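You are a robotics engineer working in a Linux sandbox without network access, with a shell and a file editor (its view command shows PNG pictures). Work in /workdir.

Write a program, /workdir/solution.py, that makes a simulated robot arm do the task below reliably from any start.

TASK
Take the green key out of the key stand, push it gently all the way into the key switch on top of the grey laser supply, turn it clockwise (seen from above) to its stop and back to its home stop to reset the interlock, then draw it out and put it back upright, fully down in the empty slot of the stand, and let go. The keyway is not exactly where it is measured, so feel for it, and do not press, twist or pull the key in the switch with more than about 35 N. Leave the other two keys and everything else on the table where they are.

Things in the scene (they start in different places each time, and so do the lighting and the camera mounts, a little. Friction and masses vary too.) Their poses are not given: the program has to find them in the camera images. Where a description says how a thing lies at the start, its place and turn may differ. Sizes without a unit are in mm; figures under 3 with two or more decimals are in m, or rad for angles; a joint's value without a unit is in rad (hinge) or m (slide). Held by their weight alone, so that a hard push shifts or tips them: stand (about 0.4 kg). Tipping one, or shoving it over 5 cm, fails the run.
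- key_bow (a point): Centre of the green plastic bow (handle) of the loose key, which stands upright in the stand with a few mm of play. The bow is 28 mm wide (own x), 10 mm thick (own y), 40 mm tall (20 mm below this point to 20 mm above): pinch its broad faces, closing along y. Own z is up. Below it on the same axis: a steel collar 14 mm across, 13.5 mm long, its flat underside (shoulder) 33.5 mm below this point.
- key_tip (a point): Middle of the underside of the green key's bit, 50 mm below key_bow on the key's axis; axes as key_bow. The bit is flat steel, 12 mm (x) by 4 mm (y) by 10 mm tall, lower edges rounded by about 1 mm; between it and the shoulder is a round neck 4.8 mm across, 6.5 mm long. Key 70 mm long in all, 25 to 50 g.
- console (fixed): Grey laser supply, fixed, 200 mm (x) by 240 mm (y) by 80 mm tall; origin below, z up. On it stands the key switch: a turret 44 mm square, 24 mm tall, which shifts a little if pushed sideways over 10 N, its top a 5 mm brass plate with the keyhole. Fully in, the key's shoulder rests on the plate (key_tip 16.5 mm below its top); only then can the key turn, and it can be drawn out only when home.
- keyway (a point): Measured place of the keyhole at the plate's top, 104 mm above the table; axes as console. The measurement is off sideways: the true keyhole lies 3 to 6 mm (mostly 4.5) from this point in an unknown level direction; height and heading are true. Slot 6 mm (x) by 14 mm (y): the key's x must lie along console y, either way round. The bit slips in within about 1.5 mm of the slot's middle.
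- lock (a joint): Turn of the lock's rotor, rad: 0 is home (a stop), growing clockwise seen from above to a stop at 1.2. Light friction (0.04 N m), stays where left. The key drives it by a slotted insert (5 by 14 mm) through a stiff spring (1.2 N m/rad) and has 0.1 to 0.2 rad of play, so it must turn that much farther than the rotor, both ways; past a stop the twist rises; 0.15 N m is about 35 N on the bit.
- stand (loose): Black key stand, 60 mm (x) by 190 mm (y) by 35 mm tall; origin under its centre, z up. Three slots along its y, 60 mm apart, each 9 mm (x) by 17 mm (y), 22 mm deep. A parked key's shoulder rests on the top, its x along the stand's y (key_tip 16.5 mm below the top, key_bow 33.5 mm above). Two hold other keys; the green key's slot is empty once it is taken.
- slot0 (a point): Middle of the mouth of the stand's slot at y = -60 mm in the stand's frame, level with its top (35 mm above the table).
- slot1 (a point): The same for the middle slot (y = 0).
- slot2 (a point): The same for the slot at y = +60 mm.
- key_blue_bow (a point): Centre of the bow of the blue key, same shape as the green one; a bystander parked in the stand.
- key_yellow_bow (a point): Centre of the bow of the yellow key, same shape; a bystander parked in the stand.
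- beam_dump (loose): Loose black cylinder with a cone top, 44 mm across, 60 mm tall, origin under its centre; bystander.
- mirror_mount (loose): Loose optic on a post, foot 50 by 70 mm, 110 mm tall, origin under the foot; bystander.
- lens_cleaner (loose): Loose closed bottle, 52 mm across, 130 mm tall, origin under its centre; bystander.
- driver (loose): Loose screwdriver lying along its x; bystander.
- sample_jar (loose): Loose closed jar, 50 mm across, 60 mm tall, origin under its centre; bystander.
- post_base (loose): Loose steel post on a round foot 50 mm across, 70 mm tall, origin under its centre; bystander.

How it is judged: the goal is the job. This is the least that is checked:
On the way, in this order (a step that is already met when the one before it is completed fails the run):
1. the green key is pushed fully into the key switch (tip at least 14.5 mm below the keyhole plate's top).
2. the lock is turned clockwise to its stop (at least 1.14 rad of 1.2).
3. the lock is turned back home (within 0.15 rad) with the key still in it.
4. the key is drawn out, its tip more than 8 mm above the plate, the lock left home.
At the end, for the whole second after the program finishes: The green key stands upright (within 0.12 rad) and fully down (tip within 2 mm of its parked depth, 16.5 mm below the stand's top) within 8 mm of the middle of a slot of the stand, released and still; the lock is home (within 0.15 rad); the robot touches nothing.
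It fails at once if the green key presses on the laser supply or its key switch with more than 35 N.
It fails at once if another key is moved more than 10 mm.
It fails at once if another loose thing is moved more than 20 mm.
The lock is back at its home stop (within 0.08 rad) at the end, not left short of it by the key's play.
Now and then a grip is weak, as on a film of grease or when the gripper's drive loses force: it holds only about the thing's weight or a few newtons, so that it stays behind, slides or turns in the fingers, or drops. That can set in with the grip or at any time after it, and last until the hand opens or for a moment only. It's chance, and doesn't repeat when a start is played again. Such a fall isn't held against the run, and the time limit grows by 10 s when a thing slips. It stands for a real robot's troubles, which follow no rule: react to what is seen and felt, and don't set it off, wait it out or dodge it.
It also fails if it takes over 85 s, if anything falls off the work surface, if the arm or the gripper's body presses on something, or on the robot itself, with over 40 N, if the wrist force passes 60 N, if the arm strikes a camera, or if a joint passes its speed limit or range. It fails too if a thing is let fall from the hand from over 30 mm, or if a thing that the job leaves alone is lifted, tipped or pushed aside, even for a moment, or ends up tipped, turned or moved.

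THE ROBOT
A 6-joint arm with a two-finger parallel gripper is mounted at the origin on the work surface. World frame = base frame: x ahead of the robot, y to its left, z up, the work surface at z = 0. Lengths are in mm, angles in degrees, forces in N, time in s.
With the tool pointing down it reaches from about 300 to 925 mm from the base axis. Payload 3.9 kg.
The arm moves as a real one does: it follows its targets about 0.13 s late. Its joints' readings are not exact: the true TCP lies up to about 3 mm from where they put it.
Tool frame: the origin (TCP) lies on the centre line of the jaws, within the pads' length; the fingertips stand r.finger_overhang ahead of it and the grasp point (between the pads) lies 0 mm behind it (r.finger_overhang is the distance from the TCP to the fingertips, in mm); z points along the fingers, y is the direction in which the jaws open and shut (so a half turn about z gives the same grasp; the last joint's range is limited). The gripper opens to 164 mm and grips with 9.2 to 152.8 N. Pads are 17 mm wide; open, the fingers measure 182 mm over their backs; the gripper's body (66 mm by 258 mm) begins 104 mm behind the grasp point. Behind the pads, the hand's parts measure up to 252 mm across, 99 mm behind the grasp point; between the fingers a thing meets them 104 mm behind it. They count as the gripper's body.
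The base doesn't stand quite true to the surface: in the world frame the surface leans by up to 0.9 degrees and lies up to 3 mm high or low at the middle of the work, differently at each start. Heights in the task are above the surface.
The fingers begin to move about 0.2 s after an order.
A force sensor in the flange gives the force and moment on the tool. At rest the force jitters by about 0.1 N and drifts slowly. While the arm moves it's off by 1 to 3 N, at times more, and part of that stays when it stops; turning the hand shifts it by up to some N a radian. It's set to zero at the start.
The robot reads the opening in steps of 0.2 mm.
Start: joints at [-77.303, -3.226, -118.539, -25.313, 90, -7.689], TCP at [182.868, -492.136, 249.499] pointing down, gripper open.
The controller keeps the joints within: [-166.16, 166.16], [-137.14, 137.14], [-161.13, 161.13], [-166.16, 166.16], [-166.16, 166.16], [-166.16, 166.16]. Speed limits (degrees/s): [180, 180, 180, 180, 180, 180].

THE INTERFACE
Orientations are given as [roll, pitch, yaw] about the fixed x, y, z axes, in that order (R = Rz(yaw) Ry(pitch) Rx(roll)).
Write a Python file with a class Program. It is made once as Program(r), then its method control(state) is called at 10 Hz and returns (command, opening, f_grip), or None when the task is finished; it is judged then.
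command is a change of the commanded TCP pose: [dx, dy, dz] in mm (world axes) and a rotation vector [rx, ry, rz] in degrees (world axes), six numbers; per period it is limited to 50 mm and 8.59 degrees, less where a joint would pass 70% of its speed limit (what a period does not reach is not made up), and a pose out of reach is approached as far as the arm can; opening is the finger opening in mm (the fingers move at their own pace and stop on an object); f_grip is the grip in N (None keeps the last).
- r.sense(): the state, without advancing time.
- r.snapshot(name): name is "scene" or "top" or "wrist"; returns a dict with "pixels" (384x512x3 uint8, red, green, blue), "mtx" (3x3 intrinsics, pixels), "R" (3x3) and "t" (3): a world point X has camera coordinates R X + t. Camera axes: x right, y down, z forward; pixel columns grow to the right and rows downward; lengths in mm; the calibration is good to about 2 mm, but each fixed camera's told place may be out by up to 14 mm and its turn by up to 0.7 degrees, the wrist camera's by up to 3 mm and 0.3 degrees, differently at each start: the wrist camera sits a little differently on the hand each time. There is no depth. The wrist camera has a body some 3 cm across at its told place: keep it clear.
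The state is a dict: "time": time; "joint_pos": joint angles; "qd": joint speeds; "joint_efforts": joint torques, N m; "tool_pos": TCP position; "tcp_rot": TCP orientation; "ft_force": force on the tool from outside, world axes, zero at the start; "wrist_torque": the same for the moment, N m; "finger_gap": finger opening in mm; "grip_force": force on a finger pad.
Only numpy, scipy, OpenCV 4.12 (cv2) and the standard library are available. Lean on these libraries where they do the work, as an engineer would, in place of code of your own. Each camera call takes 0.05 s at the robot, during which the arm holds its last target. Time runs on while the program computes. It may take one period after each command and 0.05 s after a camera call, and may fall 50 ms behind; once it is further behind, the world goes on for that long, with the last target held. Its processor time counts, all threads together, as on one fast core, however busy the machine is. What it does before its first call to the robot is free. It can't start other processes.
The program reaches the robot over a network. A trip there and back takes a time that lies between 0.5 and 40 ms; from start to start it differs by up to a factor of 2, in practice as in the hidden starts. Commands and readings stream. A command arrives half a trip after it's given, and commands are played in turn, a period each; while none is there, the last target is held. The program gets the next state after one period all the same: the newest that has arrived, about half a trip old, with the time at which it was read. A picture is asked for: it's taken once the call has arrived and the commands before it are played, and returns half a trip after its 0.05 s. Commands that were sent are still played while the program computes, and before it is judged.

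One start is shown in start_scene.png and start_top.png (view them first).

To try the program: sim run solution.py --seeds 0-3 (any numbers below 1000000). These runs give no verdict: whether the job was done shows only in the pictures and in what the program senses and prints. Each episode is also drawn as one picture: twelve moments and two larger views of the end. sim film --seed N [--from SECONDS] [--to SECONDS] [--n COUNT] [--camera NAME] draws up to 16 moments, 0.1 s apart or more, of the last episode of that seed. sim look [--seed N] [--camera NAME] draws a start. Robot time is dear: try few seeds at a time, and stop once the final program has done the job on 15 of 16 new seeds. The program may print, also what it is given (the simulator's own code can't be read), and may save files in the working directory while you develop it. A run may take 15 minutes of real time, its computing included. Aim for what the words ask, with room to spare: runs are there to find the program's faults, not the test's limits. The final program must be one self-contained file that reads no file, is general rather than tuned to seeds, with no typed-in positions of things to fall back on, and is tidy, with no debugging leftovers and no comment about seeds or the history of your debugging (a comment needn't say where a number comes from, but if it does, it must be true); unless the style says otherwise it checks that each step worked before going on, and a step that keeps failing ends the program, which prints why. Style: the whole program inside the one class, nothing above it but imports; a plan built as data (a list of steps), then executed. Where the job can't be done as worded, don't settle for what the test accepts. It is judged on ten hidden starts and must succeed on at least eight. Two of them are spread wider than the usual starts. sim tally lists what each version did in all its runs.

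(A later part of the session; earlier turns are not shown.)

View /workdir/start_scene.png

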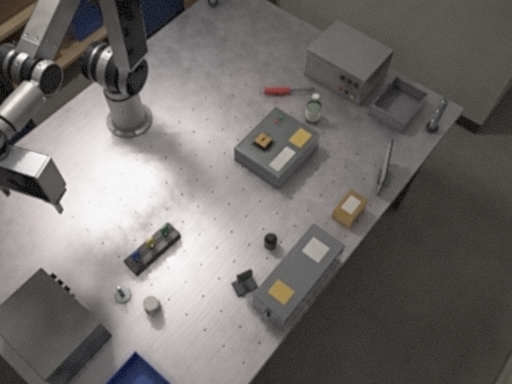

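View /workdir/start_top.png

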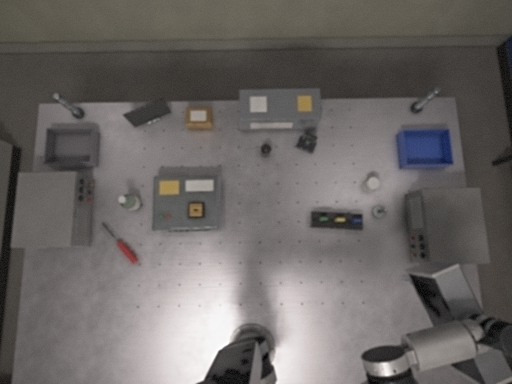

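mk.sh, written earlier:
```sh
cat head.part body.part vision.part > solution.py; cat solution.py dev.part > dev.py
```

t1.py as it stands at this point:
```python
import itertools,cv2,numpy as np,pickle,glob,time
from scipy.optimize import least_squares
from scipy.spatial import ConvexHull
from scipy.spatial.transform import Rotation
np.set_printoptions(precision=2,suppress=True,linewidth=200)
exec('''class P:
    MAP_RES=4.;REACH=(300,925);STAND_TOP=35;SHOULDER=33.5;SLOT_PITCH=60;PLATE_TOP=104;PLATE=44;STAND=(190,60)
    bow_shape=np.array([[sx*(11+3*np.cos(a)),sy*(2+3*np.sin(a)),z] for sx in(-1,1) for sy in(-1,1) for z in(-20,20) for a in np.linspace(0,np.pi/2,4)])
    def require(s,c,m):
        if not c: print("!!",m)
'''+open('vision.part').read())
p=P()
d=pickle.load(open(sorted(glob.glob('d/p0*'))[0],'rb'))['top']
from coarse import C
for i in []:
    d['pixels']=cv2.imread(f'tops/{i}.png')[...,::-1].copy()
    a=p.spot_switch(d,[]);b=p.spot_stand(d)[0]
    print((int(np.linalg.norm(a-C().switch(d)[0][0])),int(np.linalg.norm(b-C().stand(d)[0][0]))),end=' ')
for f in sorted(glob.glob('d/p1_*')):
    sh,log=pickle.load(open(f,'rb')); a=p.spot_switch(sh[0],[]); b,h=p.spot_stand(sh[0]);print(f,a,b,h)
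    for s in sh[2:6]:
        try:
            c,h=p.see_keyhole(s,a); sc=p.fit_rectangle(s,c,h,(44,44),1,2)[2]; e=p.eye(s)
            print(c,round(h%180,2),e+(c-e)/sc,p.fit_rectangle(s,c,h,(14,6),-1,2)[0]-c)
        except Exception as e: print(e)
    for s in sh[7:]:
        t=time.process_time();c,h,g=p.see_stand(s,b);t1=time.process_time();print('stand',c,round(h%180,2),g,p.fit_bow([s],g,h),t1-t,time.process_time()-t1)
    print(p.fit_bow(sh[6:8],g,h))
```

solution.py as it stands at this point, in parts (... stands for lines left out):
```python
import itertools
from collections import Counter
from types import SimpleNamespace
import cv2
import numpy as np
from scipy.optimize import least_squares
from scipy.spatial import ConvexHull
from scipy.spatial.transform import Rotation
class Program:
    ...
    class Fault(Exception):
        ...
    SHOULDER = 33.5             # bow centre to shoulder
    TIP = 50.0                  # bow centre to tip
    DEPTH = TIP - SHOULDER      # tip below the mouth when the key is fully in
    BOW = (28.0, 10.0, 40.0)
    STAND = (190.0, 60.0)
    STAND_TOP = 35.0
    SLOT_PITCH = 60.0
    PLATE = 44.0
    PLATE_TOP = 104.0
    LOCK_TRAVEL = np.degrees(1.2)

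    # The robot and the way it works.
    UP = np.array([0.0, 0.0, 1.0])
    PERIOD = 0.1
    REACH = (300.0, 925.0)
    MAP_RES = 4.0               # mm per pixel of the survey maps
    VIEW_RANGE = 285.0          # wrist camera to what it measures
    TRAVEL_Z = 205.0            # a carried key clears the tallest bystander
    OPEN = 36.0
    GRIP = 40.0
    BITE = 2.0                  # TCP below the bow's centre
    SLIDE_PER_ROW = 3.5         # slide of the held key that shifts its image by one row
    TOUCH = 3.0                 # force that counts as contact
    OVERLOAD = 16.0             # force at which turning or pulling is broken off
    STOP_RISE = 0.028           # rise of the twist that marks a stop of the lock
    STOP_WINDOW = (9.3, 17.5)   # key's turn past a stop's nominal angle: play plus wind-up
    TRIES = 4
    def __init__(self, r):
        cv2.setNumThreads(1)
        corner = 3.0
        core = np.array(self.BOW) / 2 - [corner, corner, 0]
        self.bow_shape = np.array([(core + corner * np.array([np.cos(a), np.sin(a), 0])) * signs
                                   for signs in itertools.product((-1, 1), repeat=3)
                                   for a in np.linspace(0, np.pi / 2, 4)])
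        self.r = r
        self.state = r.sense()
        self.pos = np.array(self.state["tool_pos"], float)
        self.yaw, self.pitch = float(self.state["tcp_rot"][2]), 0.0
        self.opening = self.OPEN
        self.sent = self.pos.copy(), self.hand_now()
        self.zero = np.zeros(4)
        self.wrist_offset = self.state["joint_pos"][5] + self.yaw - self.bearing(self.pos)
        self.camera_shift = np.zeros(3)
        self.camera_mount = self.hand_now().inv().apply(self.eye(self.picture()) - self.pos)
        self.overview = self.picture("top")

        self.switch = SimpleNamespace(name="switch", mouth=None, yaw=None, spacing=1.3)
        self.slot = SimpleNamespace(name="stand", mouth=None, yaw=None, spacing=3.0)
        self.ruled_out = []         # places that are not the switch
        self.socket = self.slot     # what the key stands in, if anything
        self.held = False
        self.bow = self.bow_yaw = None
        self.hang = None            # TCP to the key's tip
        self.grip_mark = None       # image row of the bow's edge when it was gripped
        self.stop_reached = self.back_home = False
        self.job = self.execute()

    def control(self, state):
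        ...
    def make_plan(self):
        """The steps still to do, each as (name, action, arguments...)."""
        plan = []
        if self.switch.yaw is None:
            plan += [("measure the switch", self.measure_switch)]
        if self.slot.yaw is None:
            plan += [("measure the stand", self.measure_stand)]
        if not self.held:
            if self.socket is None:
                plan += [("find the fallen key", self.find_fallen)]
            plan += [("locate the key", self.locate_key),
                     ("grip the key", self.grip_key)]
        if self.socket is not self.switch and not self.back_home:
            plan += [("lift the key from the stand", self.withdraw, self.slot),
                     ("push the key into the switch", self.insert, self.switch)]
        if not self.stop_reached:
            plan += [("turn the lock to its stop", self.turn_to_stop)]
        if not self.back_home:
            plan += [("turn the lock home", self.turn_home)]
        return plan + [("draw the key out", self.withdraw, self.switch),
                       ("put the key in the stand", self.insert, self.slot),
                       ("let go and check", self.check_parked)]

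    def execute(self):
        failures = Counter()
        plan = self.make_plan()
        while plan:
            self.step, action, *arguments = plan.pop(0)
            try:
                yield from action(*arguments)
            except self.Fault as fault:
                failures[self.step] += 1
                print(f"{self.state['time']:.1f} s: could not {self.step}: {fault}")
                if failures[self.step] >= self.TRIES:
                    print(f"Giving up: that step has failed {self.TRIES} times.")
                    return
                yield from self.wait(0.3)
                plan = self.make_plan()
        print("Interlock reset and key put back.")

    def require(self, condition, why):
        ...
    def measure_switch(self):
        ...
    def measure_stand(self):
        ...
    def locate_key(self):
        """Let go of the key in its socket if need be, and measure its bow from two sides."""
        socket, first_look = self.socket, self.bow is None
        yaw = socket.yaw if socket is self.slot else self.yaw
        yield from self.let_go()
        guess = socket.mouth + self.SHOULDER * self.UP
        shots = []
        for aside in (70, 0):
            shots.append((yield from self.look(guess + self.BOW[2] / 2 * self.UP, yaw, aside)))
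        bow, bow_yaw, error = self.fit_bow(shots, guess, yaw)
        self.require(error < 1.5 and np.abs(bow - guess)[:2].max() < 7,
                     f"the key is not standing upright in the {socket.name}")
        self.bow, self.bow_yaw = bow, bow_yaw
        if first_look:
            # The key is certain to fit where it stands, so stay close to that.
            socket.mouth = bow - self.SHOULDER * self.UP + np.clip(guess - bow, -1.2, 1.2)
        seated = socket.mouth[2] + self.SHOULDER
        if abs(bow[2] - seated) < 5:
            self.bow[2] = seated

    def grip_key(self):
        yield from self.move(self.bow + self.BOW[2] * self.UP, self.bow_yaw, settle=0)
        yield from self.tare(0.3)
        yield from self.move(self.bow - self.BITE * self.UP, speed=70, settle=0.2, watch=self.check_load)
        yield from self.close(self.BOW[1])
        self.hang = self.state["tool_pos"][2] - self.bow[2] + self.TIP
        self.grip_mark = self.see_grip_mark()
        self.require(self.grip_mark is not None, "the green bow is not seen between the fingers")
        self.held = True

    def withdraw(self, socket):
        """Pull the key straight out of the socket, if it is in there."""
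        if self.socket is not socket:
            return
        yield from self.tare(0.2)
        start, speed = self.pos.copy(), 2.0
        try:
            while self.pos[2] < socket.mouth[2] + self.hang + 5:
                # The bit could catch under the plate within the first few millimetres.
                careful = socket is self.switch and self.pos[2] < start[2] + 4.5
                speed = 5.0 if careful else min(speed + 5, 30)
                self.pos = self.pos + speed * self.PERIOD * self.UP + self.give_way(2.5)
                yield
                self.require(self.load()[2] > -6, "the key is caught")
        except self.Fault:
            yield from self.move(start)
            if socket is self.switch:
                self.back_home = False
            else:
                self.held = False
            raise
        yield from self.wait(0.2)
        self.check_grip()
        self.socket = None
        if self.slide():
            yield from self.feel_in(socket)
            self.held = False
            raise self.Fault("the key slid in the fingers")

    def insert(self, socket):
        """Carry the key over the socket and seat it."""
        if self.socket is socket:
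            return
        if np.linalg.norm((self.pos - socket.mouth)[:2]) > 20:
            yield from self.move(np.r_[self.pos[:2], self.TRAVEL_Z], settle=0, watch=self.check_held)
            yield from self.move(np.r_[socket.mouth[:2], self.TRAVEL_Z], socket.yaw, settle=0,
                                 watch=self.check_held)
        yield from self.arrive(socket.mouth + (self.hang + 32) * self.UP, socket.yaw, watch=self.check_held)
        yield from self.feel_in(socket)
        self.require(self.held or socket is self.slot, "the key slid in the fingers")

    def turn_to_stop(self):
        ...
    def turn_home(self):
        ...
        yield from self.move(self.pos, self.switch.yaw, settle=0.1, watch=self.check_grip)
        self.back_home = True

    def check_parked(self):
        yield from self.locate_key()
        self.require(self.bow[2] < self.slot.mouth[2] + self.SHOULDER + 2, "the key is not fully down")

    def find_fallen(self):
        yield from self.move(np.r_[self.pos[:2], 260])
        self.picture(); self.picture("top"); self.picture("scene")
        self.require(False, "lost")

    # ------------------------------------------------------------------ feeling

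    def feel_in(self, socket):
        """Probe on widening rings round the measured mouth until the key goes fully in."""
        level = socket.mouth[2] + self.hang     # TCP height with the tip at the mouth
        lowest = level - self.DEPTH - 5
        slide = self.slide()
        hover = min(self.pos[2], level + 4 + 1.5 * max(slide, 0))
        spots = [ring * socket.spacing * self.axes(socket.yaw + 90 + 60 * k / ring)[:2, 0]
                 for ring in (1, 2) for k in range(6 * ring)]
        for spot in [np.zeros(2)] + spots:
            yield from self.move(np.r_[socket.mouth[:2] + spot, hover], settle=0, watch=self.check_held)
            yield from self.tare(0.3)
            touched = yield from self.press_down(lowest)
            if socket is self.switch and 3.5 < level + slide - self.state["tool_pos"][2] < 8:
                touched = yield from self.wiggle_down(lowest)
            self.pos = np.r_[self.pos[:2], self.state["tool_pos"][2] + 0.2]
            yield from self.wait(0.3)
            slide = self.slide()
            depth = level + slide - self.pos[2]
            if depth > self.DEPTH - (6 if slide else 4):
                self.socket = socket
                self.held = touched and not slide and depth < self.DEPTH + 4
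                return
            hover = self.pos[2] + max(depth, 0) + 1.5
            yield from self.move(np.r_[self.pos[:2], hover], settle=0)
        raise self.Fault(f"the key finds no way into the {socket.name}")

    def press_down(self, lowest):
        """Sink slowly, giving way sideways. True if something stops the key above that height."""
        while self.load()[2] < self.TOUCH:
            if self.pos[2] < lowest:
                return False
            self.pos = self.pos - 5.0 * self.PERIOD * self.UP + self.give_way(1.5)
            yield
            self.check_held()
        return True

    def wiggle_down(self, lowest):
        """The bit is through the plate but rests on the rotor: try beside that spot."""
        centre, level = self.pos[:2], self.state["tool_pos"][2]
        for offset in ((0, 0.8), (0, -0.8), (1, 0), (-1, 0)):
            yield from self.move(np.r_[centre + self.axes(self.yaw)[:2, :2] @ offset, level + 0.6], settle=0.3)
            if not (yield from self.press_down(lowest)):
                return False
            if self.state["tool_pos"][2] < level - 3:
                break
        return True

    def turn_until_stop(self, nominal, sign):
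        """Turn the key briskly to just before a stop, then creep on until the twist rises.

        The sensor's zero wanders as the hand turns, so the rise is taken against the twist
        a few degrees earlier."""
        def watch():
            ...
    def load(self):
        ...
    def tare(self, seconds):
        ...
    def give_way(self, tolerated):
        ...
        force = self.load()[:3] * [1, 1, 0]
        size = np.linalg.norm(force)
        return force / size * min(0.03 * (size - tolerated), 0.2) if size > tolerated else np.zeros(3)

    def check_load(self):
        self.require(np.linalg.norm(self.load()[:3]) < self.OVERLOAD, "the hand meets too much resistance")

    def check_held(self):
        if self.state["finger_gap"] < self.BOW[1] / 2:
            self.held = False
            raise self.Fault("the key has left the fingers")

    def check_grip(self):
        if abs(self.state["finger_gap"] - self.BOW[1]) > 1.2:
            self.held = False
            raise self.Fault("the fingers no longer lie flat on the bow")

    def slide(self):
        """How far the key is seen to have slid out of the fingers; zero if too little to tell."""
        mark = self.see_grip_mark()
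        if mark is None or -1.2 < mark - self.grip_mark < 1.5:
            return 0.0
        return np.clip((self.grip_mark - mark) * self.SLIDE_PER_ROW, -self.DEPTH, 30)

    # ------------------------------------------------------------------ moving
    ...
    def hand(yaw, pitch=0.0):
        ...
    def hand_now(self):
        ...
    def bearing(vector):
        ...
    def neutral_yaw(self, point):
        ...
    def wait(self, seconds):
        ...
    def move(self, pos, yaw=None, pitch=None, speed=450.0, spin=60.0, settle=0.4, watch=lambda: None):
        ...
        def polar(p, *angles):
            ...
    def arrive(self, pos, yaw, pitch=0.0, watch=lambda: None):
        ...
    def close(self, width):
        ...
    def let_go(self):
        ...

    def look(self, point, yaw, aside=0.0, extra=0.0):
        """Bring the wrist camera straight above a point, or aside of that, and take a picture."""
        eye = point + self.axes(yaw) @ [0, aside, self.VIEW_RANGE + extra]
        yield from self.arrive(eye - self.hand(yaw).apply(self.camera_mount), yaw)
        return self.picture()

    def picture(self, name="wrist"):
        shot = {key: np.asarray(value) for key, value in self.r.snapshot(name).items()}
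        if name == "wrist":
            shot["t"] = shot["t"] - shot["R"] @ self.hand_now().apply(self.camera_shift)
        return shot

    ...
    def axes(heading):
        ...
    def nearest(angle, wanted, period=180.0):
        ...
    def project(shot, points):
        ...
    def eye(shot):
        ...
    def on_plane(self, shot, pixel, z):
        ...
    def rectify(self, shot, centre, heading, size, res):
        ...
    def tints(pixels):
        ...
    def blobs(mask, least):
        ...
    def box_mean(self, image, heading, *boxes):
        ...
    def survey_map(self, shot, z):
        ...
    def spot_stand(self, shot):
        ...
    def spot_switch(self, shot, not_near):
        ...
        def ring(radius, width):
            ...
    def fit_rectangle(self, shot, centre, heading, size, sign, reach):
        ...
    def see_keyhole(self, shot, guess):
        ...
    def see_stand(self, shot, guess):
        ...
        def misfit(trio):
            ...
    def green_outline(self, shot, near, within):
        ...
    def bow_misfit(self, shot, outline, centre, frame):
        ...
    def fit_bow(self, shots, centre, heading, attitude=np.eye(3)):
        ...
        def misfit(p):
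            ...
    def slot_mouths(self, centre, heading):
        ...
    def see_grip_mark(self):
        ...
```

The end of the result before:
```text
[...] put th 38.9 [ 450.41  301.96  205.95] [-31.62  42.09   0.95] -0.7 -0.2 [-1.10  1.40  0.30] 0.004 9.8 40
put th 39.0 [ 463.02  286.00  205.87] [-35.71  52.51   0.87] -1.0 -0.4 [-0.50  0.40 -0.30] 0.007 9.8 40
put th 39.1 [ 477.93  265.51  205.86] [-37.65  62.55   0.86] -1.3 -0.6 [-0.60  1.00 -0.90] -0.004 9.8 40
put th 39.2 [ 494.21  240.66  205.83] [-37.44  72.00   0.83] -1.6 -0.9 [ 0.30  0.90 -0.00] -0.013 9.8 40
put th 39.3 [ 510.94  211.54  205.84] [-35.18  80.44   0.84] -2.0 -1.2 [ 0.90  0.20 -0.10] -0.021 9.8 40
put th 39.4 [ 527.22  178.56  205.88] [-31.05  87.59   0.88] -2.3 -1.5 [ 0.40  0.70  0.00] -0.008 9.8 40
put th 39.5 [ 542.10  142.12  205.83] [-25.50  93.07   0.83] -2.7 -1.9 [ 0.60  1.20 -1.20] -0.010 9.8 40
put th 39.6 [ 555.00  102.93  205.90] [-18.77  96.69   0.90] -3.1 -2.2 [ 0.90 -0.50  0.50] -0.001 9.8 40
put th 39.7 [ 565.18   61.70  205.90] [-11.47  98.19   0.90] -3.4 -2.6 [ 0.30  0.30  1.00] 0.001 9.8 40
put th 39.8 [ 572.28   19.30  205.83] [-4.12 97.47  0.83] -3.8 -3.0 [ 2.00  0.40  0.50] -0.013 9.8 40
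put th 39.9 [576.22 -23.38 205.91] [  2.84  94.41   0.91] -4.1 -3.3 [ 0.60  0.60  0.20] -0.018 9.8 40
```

```bash
cd /workdir; cat > ed.py <<'E'
class Ed:
    def __init__(e,f): e.f=f; e.s=open(f).read()
    def cut(e,a,b,new):
        i=e.s.index(a); j=e.s.index(b,i); e.s=e.s[:i]+new+e.s[j:]; e.save()
    def rep(e,a,b):
        assert a in e.s,a
        e.s=e.s.replace(a,b); e.save()
    def save(e): open(e.f,'w').write(e.s)
E
python3 - <<'E'
from ed import Ed
e=Ed('body.part')
e.cut("        if not self.held:\n            if self.socket is None","    def execute",'''        socket = self.socket
        if not self.held:
            if socket is None:
                socket = self.slot
                plan += [("find the fallen key", self.find_fallen),
                         ("pick up the fallen key", self.pick_fallen),
                         ("stand the fallen key up", self.stand_fallen)]
            plan += [("locate the key", self.locate_key),
                     ("grip the key", self.grip_key)]
        if socket is self.slot:
            plan += [("lift the key from the stand", self.withdraw, self.slot)]
        if socket is not self.switch and not self.back_home:
            socket = self.switch
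            plan += [("push the key into the switch", self.insert, self.switch)]
        if not self.stop_reached:
            plan += [("turn the lock to its stop", self.turn_to_stop)]
        if not self.back_home:
            plan += [("turn the lock home", self.turn_home)]
        if socket is self.switch:
            plan += [("draw the key out", self.withdraw, self.switch)]
        return plan + [("put the key in the stand", self.insert, self.slot),
                       ("let go and check", self.check_parked)]

''')
e.cut("        yield from self.let_go()\n        guess","        if first_look:",'''        yield from self.let_go()
        guess = socket.mouth + self.SHOULDER * self.UP
        shots = yield from self.look_twice(guess + self.BOW[2] / 2 * self.UP, yaw)
        self.socket = socket if first_look else None
        bow, bow_yaw, error = self.fit_bow(shots, guess, yaw)
        self.require(error < 1.5 and np.abs(bow - guess)[:2].max() < 7,
                     f"the key is not standing upright in the {socket.name}")
        self.socket, self.bow, self.bow_yaw = socket, bow, bow_yaw
''')
e.cut("    def grip_key","    def insert",'''    def grip_key(self):
        yield from self.arrive(self.bow + self.BOW[2] * self.UP, self.bow_yaw)
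        yield from self.tare(0.2)
        yield from self.move(self.bow - self.BITE * self.UP, speed=70, settle=0.2, watch=self.check_load)
        yield from self.close(self.BOW[1])
        self.hang = self.state["tool_pos"][2] - self.bow[2] + self.TIP
        self.grip_mark = self.see_grip_mark()
        self.require(self.grip_mark is not None, "the green bow is not seen between the fingers")
        self.held = True
        if not self.key_is_down():
            self.socket = None
            raise self.Fault("the key was not fully down")

    def withdraw(self, socket):
        """Pull the key straight out of the socket."""
        start, speed = self.pos.copy(), 2.0
        try:
            while self.pos[2] < socket.mouth[2] + self.hang + 5:
                self.check_grip()
                if self.load()[2] < -7:
                    self.held = socket is self.switch
                    self.back_home &= socket is not self.switch
                    raise self.Fault("the key is caught")
                # The bit could catch under the plate within the first few millimetres.
                careful = socket is self.switch and self.pos[2] < start[2] + 4.5
                speed = 5.0 if careful else min(speed + 5, 30)
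                self.pos = self.pos + speed * self.PERIOD * self.UP + self.give_way(2.5)
                yield
            yield from self.wait(0.2)
            self.check_grip()
            if self.slide():
                self.held = False
                raise self.Fault("the key slid in the fingers")
        except self.Fault:
            self.pos = np.r_[self.pos[:2], min(self.pos[2], self.state["tool_pos"][2])]
            yield from self.press_down(start[2] + 0.5, speed=7)
            raise
        self.socket = None

''')
e.rep('''        if self.socket is socket:
            return
''','')
e.rep('''self.require(self.bow[2] < self.slot.mouth[2] + self.SHOULDER + 2, "the key is not fully down")
''','''self.require(self.key_is_down(), "the key is not fully down")

    def key_is_down(self):
        return self.bow[2] < self.socket.mouth[2] + self.SHOULDER + 2
''')
e.cut("    def find_fallen","    # ------------------------------------------------------------------ feeling",'''    def find_fallen(self):
        """Look round for the key lying on a broad face, and measure it."""
        self.opening = self.OPEN_WIDE
        places = (self.pos * [1, 1, 0], self.switch.mouth * [1, 1, 0], self.slot.mouth * [1, 1, 0])
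        yield from self.wait(0.4)
        yield from self.move(np.r_[self.pos[:2], max(self.pos[2], self.TRAVEL_Z)], settle=0)
        for place in places:
            shot = yield from self.look(place, self.bearing(place), extra=230)
            for guess, heading in self.spot_lying_bows(shot)[:2]:
                shots = yield from self.look_twice(guess, self.yaw, extra=max(90 - guess[2], 0))
                bow, heading, error = self.fit_bow(shots + [shot], guess, heading, self.LYING)
                if error < 1.2:
                    self.bow, self.bow_yaw = bow, self.see_top_end(shots[1], bow, heading)
                    return
        raise self.Fault("it is not seen lying flat anywhere")

    def pick_fallen(self):
        """Pinch the bow's edges with the hand leaning, so that leaning it back rights the key."""
        ways = []
        for grip_side, stand_side in itertools.product((1, -1), repeat=2):
            poses = [(self.bow, self.bow_yaw + 90 - 90 * grip_side, grip_side * self.LEAN),
                     (self.slot.mouth, self.slot.yaw + 90 * stand_side, grip_side * (self.LEAN - 90))]
            poses = [(p, self.nearest(yaw, self.neutral_yaw(p), 360), pitch) for p, yaw, pitch in poses]
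            ways.append((sorted((self.strain(*pose) for pose in poses), reverse=True), poses))
        strains, ((_, yaw, pitch), (_, *self.righted)) = min(ways, key=lambda way: way[0])
        self.require(strains[0] < 1, "the arm cannot take it where it lies")
        lean = np.radians(self.LEAN)
        pad_drop = self.r.finger_overhang * np.cos(lean) + self.PAD_WIDTH / 2 * np.sin(lean)
        grasp = self.bow + (pad_drop - self.BOW[1] / 2) * self.UP
        yield from self.arrive(np.r_[grasp[:2], self.pos[2]], yaw, pitch)
        yield from self.tare(0.1)
        yield from self.move(grasp + 6 * self.UP, speed=150, settle=0.1, watch=self.check_load)
        yield from self.tare(0.3)
        yield from self.press_down(grasp[2] - 8)
        ground = self.state["tool_pos"][2] - pad_drop
        yield from self.move(np.r_[grasp[:2], ground + pad_drop + 1], settle=0.1)
        yield from self.close(self.BOW[0])
        tip = np.r_[self.bow[:2], ground + self.COLLAR / 2] - self.TIP * self.axes(self.bow_yaw)[:, 0]
        self.tip_in_hand = self.hand_now().inv().apply(tip - self.state["tool_pos"])
        self.check_grip(self.BOW[0])

    def stand_fallen(self):
        to_tip = self.hand(*self.righted).apply(self.tip_in_hand)
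        self.hang, self.grip_mark = -to_tip[2], None
        aim = SimpleNamespace(**{**vars(self.slot), "mouth": self.slot.mouth - to_tip * [1, 1, 0]})
        yield from self.move(np.r_[self.pos[:2], self.TRAVEL_Z], settle=0, watch=self.check_held)
        yield from self.arrive(np.r_[aim.mouth[:2], self.TRAVEL_Z], *self.righted, watch=self.check_held)
        yield from self.move(aim.mouth + (self.hang + 8) * self.UP, settle=0, watch=self.check_held)
        yield from self.feel_in(aim)
        self.socket, self.held, self.opening = self.slot, False, self.OPEN_WIDE
        yield from self.wait(0.5)
        back = self.hand_now().apply([0, 0, -40])
        yield from self.move(self.pos + back + 65 * self.UP, settle=0)

''')
e.cut("            self.pos = np.r_[self.pos[:2], self.state[\"tool_pos\"][2] + 0.2]","            hover = self.pos[2] + max",'''            reached = self.state["tool_pos"][2]
            yield from self.ease_off()
            slide = self.slide()
            depth = level + slide - reached
            if depth > self.DEPTH - (6 if slide else 3):
                self.socket = socket
                self.held = touched and not slide and depth < self.DEPTH + 4
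                return
''')
e.rep("hover = self.pos[2] + max(depth, 0) + 1.5","hover = reached + max(depth, 0) + 1.8")
e.cut("    def press_down","    def wiggle_down",'''    def press_down(self, lowest, speed=5.0):
        """Sink slowly, giving way sideways. True if something stops the hand above that height."""
        while self.pos[2] > lowest:
            self.pos = self.pos - speed * self.PERIOD * self.UP + self.give_way(1.5)
            yield
            self.check_held()
            if self.load()[2] > self.TOUCH:
                yield from self.wait(0.2)
                if self.load()[2] > self.TOUCH:
                    return True
        return False

    def ease_off(self):
        """Rise just enough to take the pressure off what the key rests on."""
        self.pos = np.r_[self.pos[:2], self.state["tool_pos"][2] + 0.25]
        yield from self.wait(0.2)
        for _ in range(7):
            if self.load()[2] < self.TOUCH:
                break
            self.pos = self.pos + 0.07 * self.UP
            yield

''')
e.cut("    def check_held","    def slide",'''    def check_held(self):
        if self.state["finger_gap"] < self.BOW[1] / 2:
            self.held = False
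            self.socket = next((socket for socket in (self.slot, self.switch)
                                if np.linalg.norm((self.pos - socket.mouth)[:2]) < 5), None)
            raise self.Fault("the key has left the fingers")

    def check_grip(self, width=BOW[1]):
        if abs(self.state["finger_gap"] - width) > 1.2 or self.state["grip_force"] < self.GRIP / 2:
            self.held = False
            raise self.Fault("the grip has gone slack")

''')
e.rep('''        mark = self.see_grip_mark()
        if mark is None or -1.2''','''        mark = None if self.grip_mark is None else self.see_grip_mark()
        if mark is None or -1.2''')
e.rep("    def wait(",'''    def strain(self, pos, yaw, pitch):
        """How near a leaning pose comes to the arm's limits: above 1 it is out of bounds."""
        hand = self.hand(yaw, pitch)
        wrist = pos - hand.apply([0, 0, self.WRIST_LENGTH])
        x, y, _ = hand.inv().apply(self.axes(self.neutral_yaw(wrist))[:, 1])
        last_joint = max(abs(np.degrees(np.arctan2(-x, -y))), abs(yaw - self.neutral_yaw(pos)))
        stretch = abs(np.hypot(*wrist[:2]) - np.mean(self.REACH)) / (np.ptp(self.REACH) / 2 + 20)
        return max(last_joint / 158, stretch)

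    def wait(''')
e.rep("    def picture(",'''    def look_twice(self, point, yaw, extra=0.0):
        return [(yield from self.look(point, yaw, 70, extra)), (yield from self.look(point, yaw, 0, extra))]

    def picture(''')
e.rep("        self.stop_reached = self.back_home = False","        self.tip_in_hand = self.righted = None      # for a fallen key: its tip, the hand's angles to right it\n        self.stop_reached = self.back_home = False")
e=Ed('head.part')
e.rep("    GRIP =","    OPEN_WIDE = 42.0            # to pass the bow's edges\n    LEAN = 30.0                 # of the hand when it takes a fallen key\n    GRIP =")
e.rep("TRAVEL_Z = 205.0","TRAVEL_Z = 195.0")
e.rep("    MAP_RES","    PAD_WIDTH = 17.0\n    WRIST_LENGTH = 330.0        # TCP to the wrist, roughly\n    MAP_RES")
e.rep("    STAND =","    COLLAR = 14.0\n    LYING = np.array([[0, 0, 1], [1, 0, 0], [0, 1, 0]])     # key's axes when it lies along x\n    STAND =")
e=Ed('vision.part')
e.s+='''
    def spot_lying_bows(self, shot):
        """Rough centre and heading of green patches the size of a bow's face, greenest first."""
        green = self.tints(shot["pixels"])[..., 0]
        found = []
        for patch in self.blobs(green > 0.15, 100):
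            fits = []
            for z in (self.BOW[1], self.STAND_TOP + self.BOW[1], self.SUPPLY_TOP + self.BOW[1]):
                points = np.float32([self.on_plane(shot, p, z)[:2] for p in cv2.convexHull(patch)[:, 0]])
                middle, sides, heading = cv2.minAreaRect(points)
                fits.append((np.abs(np.sort(sides) - self.BOW[::2]).max(), np.r_[middle, z - self.BOW[1] / 2],
                             heading + 90 * (sides[0] < sides[1])))
            misfit, centre, heading = min(fits, key=lambda fit: fit[0])
            if misfit < 8:
                x, y, w, h = cv2.boundingRect(patch)
                found.append((np.percentile(green[y:y + h, x:x + w], 80), centre, heading))
        return [place[1:] for place in sorted(found, key=lambda place: -place[0])]

    def see_top_end(self, shot, bow, heading):
        """Heading of a lying key's top end: away from the end where the steel shows."""
        light = np.log(self.rectify(shot, bow, heading, (2 * self.TIP, 30), 1)[0].mean(2) + 15)
        ground = np.median(np.r_[light[:4], light[-4:]], 0)
        contrast = np.abs(light[9:22] - ground).mean(0)
        return heading + 180 * (contrast[-28:].mean() > contrast[:28].mean())
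'''
e.save()
Ed('head.part').rep("    PLATE =","    SUPPLY_TOP = 80.0\n    PLATE =")
e=Ed('dev.part')
e.rep("press_down(s, low):","press_down(s, low, **k):"); e.rep("Base.press_down(s, low)","Base.press_down(s, low, **k)")
E
cat > drop.part <<'E'
Dev = Program
class Program(Dev):
    n = 0
    def hook(s, out):
        if s.slot.yaw is not None and s.n == 0:
            rng = np.random.default_rng(int(s.switch.mouth[0] // 10) + 1)
            step = rng.choice(["push the key into the switch", "put the key in the stand"]); u = rng.uniform(0.15, 0.7)
            a, b = s.slot.mouth, s.switch.mouth
            if step.startswith("put"): a, b = b, a
            if s.step == step and np.linalg.norm((s.pos - a)[:2]) > u * np.linalg.norm((a - b)[:2]): s.n = 1
        if 0 < s.n < 5:
            s.n += 1; return out[0], 13.0, out[2]
        return out
E
echo 'cat dev.py drop.part > drop.py' >> mk.sh; sh mk.sh; sim run drop.py --seeds 14,16,20
```

```text
seed 14: stopped at 85.00 s: out of time (85.0 s, 0.32 s of it while the program computed)
  peaks (forces smoothed over 0.04 s; joint_speed as a share of its limit): {'wrist_N': 13.61, 'joint_speed': 0.7}
  printed:
    37.8 s: could not put the key in the stand: the key has left the fingers
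    40.9 s: could not locate the key: the green key is not where it should be
    d/r_590_130.pkl {'bow': [[0.36, -0.07, -1.47, 0.03, 0.62], [-0.17, -0.67, 6.76, 0.59, 0.61], [-0.13, -0.3, -0.93, 0.74, 0.59]], 'mark': [203.86, 203.82, 204.61, 204.7, 204.93, 204.77, 204.62, 204.65], 'seat': [-0.05, -0.87, 0.29], 'past': [12.2, 11.8]} mingrip 0.0
seed 16: ran (57.29 s, 0.35 s of it while the program computed)
  peaks (forces smoothed over 0.04 s; joint_speed as a share of its limit): {'wrist_N': 2.22, 'joint_speed': 0.47}
  printed:
    28.5 s: could not push the key into the switch: the key slid in the fingers
    32.3 s: could not locate the key: the key is not standing upright in the switch
    38.6 s: could not find the fallen key: it is not seen lying flat anywhere
    43.5 s: could not find the fallen key: the green key is not where it should be
    51.0 s: could not find the fallen key: it is not seen lying flat anywhere
    55.9 s: could not find the fallen key: the green key is not where it should be
    Giving up: that step has failed 4 times.
    d/r_520_290.pkl {'bow': [[-0.37, 0.32, -0.26, -0.37, 0.41], [0.07, -0.24, 1.49, -0.14, 2.33]], 'mark': [206.07, 205.74, 206.63, 207.79], 'seat': [-3.84]} mingrip 4.675908386707306
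seed 20: stopped at 85.00 s: out of time (85.0 s, 0.37 s of it while the program computed)
  peaks (forces smoothed over 0.04 s; joint_speed as a share of its limit): {'wrist_N': 13.31, 'joint_speed': 0.7}
  printed:
    38.8 s: could not put the key in the stand: the key has left the fingers
    42.0 s: could not locate the key: the green key is not where it should be
    d/r_550_210.pkl {'bow': [[-0.71, 0.7, 0.25, -0.03, 0.48], [3.06, 2.35, -28.12, -1.51, 0.54], [-0.76, -0.23, 0.29, 0.22, 0.62]], 'mark': [204.2, 203.55, 204.62, 204.49, 204.52, 204.56, 204.52, 204.36], 'seat': [-0.32, 1.15, 0.57], 'past': [11.8, 10.6]} mingrip 0.0
seed 14 drawn, picture: /workdir/pics/film_17_14.png
seed 16 drawn, picture: /workdir/pics/film_17_16.png
seed 20 drawn, picture: /workdir/pics/film_17_20.png
3 run
```

```bash
cd /workdir; cat > tl.py <<'E'
import pickle,sys,itertools,cv2,numpy as np
for f in sys.argv[1:]:
    sh,log,v=pickle.load(open(f'd/r_{f}.pkl','rb'));print([(k[:14],round(list(g)[-1][1]['time'],1)) for k,g in itertools.groupby(log,lambda l:l[0])])
E
python3 tl.py 590_130 520_290 550_210; python3 - <<'E'
import pickle,cv2,numpy as np
np.set_printoptions(precision=0,suppress=True,linewidth=200)
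ims=[]
for f,t in (('590_130',38),('520_290',28.6),('550_210',39)):
    sh,log,v=pickle.load(open(f'd/r_{f}.pkl','rb'))
    ims.append(np.vstack([s['pixels'][:240,:,::-1] for s in sh if s['st']['time']>t][:5]))
    if f!='520_290':
        for l in log[::8]:
            if 'fallen' in l[0] and 'find' not in l[0]: print(l[0][:5],round(l[1]['time'],1),l[1]['tool_pos'],l[2],l[1]['tcp_rot'],l[1]['joint_pos'],round(l[1]['finger_gap'],1))
cv2.imwrite('m.png',np.hstack(ims))
E
```

View /workdir/m.png

View /workdir/pics/film_17_14.png

```text
[('measure the sw', 7.8), ('measure the st', 9.6), ('locate the key', 11.9), ('grip the key', 15.2), ('lift the key f', 16.5), ('push the key i', 25.3), ('turn the lock ', 29.2), ('turn the lock ', 33.8), ('draw the key o', 35.7), ('put the key in', 38.0), ('locate the key', 41.2), ('find the falle', 47.5), ('pick up the fa', 54.3), ('stand the fall', 66.5), ('locate the key', 71.1), ('grip the key', 74.3), ('lift the key f', 75.6), ('put the key in', 80.5)]
[('measure the sw', 8.4), ('measure the st', 11.3), ('locate the key', 13.6), ('grip the key', 16.9), ('lift the key f', 18.1), ('push the key i', 28.7), ('locate the key', 32.6), ('find the falle', 55.9)]
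[('measure the sw', 8.0), ('measure the st', 10.0), ('locate the key', 12.3), ('grip the key', 15.5), ('lift the key f', 16.8), ('push the key i', 26.4), ('turn the lock ', 30.2), ('turn the lock ', 34.5), ('draw the key o', 36.4), ('put the key in', 39.0), ('locate the key', 42.2), ('find the falle', 48.5), ('pick up the fa', 54.9), ('stand the fall', 66.9), ('locate the key', 71.4), ('grip the key', 74.5), ('lift the key f', 75.8), ('put the key in', 80.7)]
pick  47.7 [ 528. -203.  154.] [ 531. -205.  154.] [180.  -0. -31.] [ -28.   10. -122.  -43.   90.    3.] 42.1
pick  48.5 [ 562. -227.  154.] [ 574. -236.  154.] [-180.   19.  -72.] [ -34.   20. -100.  -15.  102.   36.] 42.1
pick  49.3 [ 581. -242.  155.] [ 581. -241.  154.] [-180.   30.  -95.] [-40.  23. -98. -13. 114.  51.] 42.1
pick  50.1 [ 581. -242.  101.] [ 581. -241.   69.] [180.  30. -95.] [ -40.   28. -101.  -20.  114.   51.] 42.1
pick  50.9 [ 581. -242.   27.] [ 581. -241.   27.] [180.  30. -95.] [ -40.   35. -105.  -31.  114.   51.] 42.1
pick  51.7 [ 581. -242.   25.] [ 581. -241.   23.] [180.  30. -95.] [ -40.   35. -105.  -31.  114.   51.] 42.1
pick  52.5 [ 581. -242.   21.] [ 581. -241.   19.] [180.  30. -95.] [ -40.   35. -105.  -32.  114.   51.] 42.1
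pick  53.3 [ 581. -242.   17.] [ 581. -241.   16.] [-180.   30.  -95.] [ -40.   36. -105.  -32.  114.   51.] 41.9
pick  54.1 [ 580. -241.   18.] [ 581. -241.   18.] [180.  30. -95.] [ -40.   36. -105.  -32.  114.   51.] 32.8
stand 54.9 [ 581. -242.   76.] [ 581. -241.  133.] [180.  30. -95.] [ -40.   30. -103.  -24.  114.   51.] 27.3
stand 55.7 [ 579. -242.  195.] [ 574. -242.  195.] [180.  28. -94.] [-40.  20. -94.  -7. 113.  50.] 27.3
stand 56.5 [ 552. -244.  195.] [ 538. -243.  195.] [-180.   -1.  -60.] [ -30.   11. -114.  -35.   90.   29.] 27.3
stand 57.3 [ 513. -244.  194.] [ 500. -242.  195.] [-179.  -40.  -15.] [ -42.   30. -152. -128.  108.  -22.] 27.3
stand 58.1 [ 494. -243.  195.] [ 491. -242.  195.] [-178.  -59.    6.] [ -59.   48. -155. -146.  142.  -50.] 27.3
stand 58.9 [ 492. -242.  194.] [ 491. -242.  195.] [-180.  -59.    7.] [ -60.   50. -155. -149.  143.  -51.] 27.3
stand 59.7 [ 491. -242.  166.] [ 491. -242.  126.] [-180.  -60.    8.] [ -60.   58. -154. -153.  144.  -52.] 27.3
stand 60.5 [ 491. -241.   91.] [ 491. -242.   91.] [-180.  -60.    8.] [ -60.   75. -147. -163.  144.  -52.] 27.3
stand 61.3 [ 491. -242.   88.] [ 491. -242.   87.] [-180.  -60.    8.] [ -60.   75. -147. -164.  144.  -52.] 27.3
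stand 62.1 [ 491. -242.   84.] [ 491. -242.   83.] [-180.  -60.    8.] [ -60.   76. -146. -164.  144.  -52.] 27.3
stand 62.9 [ 491. -242.   80.] [ 491. -242.   79.] [-180.  -60.    8.] [ -60.   77. -146. -164.  144.  -52.] 27.3
stand 63.7 [ 491. -242.   76.] [ 491. -242.   75.] [-180.  -60.    8.] [ -60.   77. -145. -165.  144.  -52.] 27.3
stand 64.5 [ 491. -242.   72.] [ 491. -242.   71.] [-180.  -60.    8.] [ -60.   78. -145. -165.  144.  -52.] 27.3
stand 65.3 [ 491. -242.   71.] [ 491. -242.   71.] [180. -60.   9.] [ -60.   78. -145. -165.  144.  -52.] 27.3
stand 66.1 [ 489. -242.   75.] [ 478. -244.  104.] [-180.  -60.    8.] [ -61.   77. -146. -165.  144.  -53.] 42.1
pick  48.6 [ 483. -262.  154.] [ 484. -262.  154.] [180.  -0. -36.] [ -36.    9. -125.  -43.   90.    0.] 42.1
pick  49.5 [ 508. -280.  154.] [ 520. -290.  154.] [-180.   14.  -67.] [ -39.   16. -107.  -21.   97.   27.] 42.1
pick  50.3 [ 536. -302.  155.] [ 536. -302.  154.] [-180.   30. -102.] [ -47.   22. -100.  -13.  114.   50.] 42.1
pick  51.1 [ 536. -302.  128.] [ 536. -302.   98.] [-180.   30. -102.] [ -47.   24. -102.  -17.  114.   50.] 42.1
pick  51.9 [ 536. -302.   31.] [ 536. -302.   27.] [ 180.   30. -102.] [ -47.   33. -107.  -31.  114.   50.] 42.1
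pick  52.7 [ 536. -302.   26.] [ 536. -302.   24.] [-180.   30. -102.] [ -47.   34. -107.  -32.  114.   50.] 42.1
pick  53.5 [ 536. -302.   21.] [ 536. -302.   20.] [ 180.   30. -102.] [ -47.   34. -107.  -33.  114.   50.] 42.1
pick  54.3 [ 536. -302.   19.] [ 536. -302.   20.] [-180.   30. -102.] [ -47.   34. -107.  -33.  114.   50.] 41.9
stand 55.1 [ 535. -302.   20.] [ 536. -302.   38.] [ 180.   30. -102.] [ -47.   34. -107.  -33.  114.   50.] 27.3
stand 55.9 [ 536. -303.  170.] [ 536. -302.  195.] [-180.   30. -102.] [-47.  21. -99. -11. 114.  50.] 27.3
stand 56.7 [ 527. -300.  195.] [ 519. -298.  195.] [-180.   19.  -88.] [-43.  16. -99. -12. 103.  44.] 27.3
stand 57.5 [ 499. -293.  195.] [ 487. -289.  195.] [-180.  -19.  -42.] [ -37.    9. -136.  -73.   89.    5.] 27.3
stand 58.3 [ 470. -284.  194.] [ 465. -282.  195.] [-180.  -53.    0.] [ -61.   40. -156. -137.  135.  -49.] 27.3
stand 59.1 [ 464. -282.  195.] [ 464. -281.  195.] [-179.  -60.    8.] [ -67.   39. -156. -128.  147.  -63.] 27.3
stand 59.9 [ 463. -281.  195.] [ 464. -281.  191.] [-180.  -60.    9.] [ -67.   39. -156. -128.  147.  -64.] 27.3
stand 60.7 [ 463. -281.  105.] [ 464. -281.   94.] [-180.  -60.    9.] [ -67.   64. -152. -148.  147.  -64.] 27.3
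stand 61.5 [ 464. -281.   91.] [ 464. -281.   90.] [-180.  -60.    9.] [ -67.   68. -150. -150.  147.  -64.] 27.3
stand 62.3 [ 463. -281.   87.] [ 464. -281.   86.] [-180.  -60.    9.] [ -67.   68. -150. -150.  147.  -64.] 27.3
stand 63.1 [ 463. -281.   83.] [ 464. -281.   82.] [-180.  -60.    9.] [ -67.   69. -149. -151.  147.  -64.] 27.3
stand 63.9 [ 463. -281.   79.] [ 464. -281.   78.] [-180.  -60.    9.] [ -67.   70. -149. -151.  147.  -64.] 27.3
stand 64.7 [ 463. -282.   75.] [ 464. -281.   74.] [-180.  -60.    9.] [ -67.   71. -149. -152.  147.  -64.] 27.3
stand 65.5 [ 464. -281.   72.] [ 464. -281.   71.] [180. -60.   9.] [ -67.   72. -148. -152.  147.  -64.] 27.3
stand 66.3 [ 463. -282.   72.] [ 462. -282.   77.] [-180.  -60.    9.] [ -67.   71. -148. -152.  147.  -64.] 41.9
```

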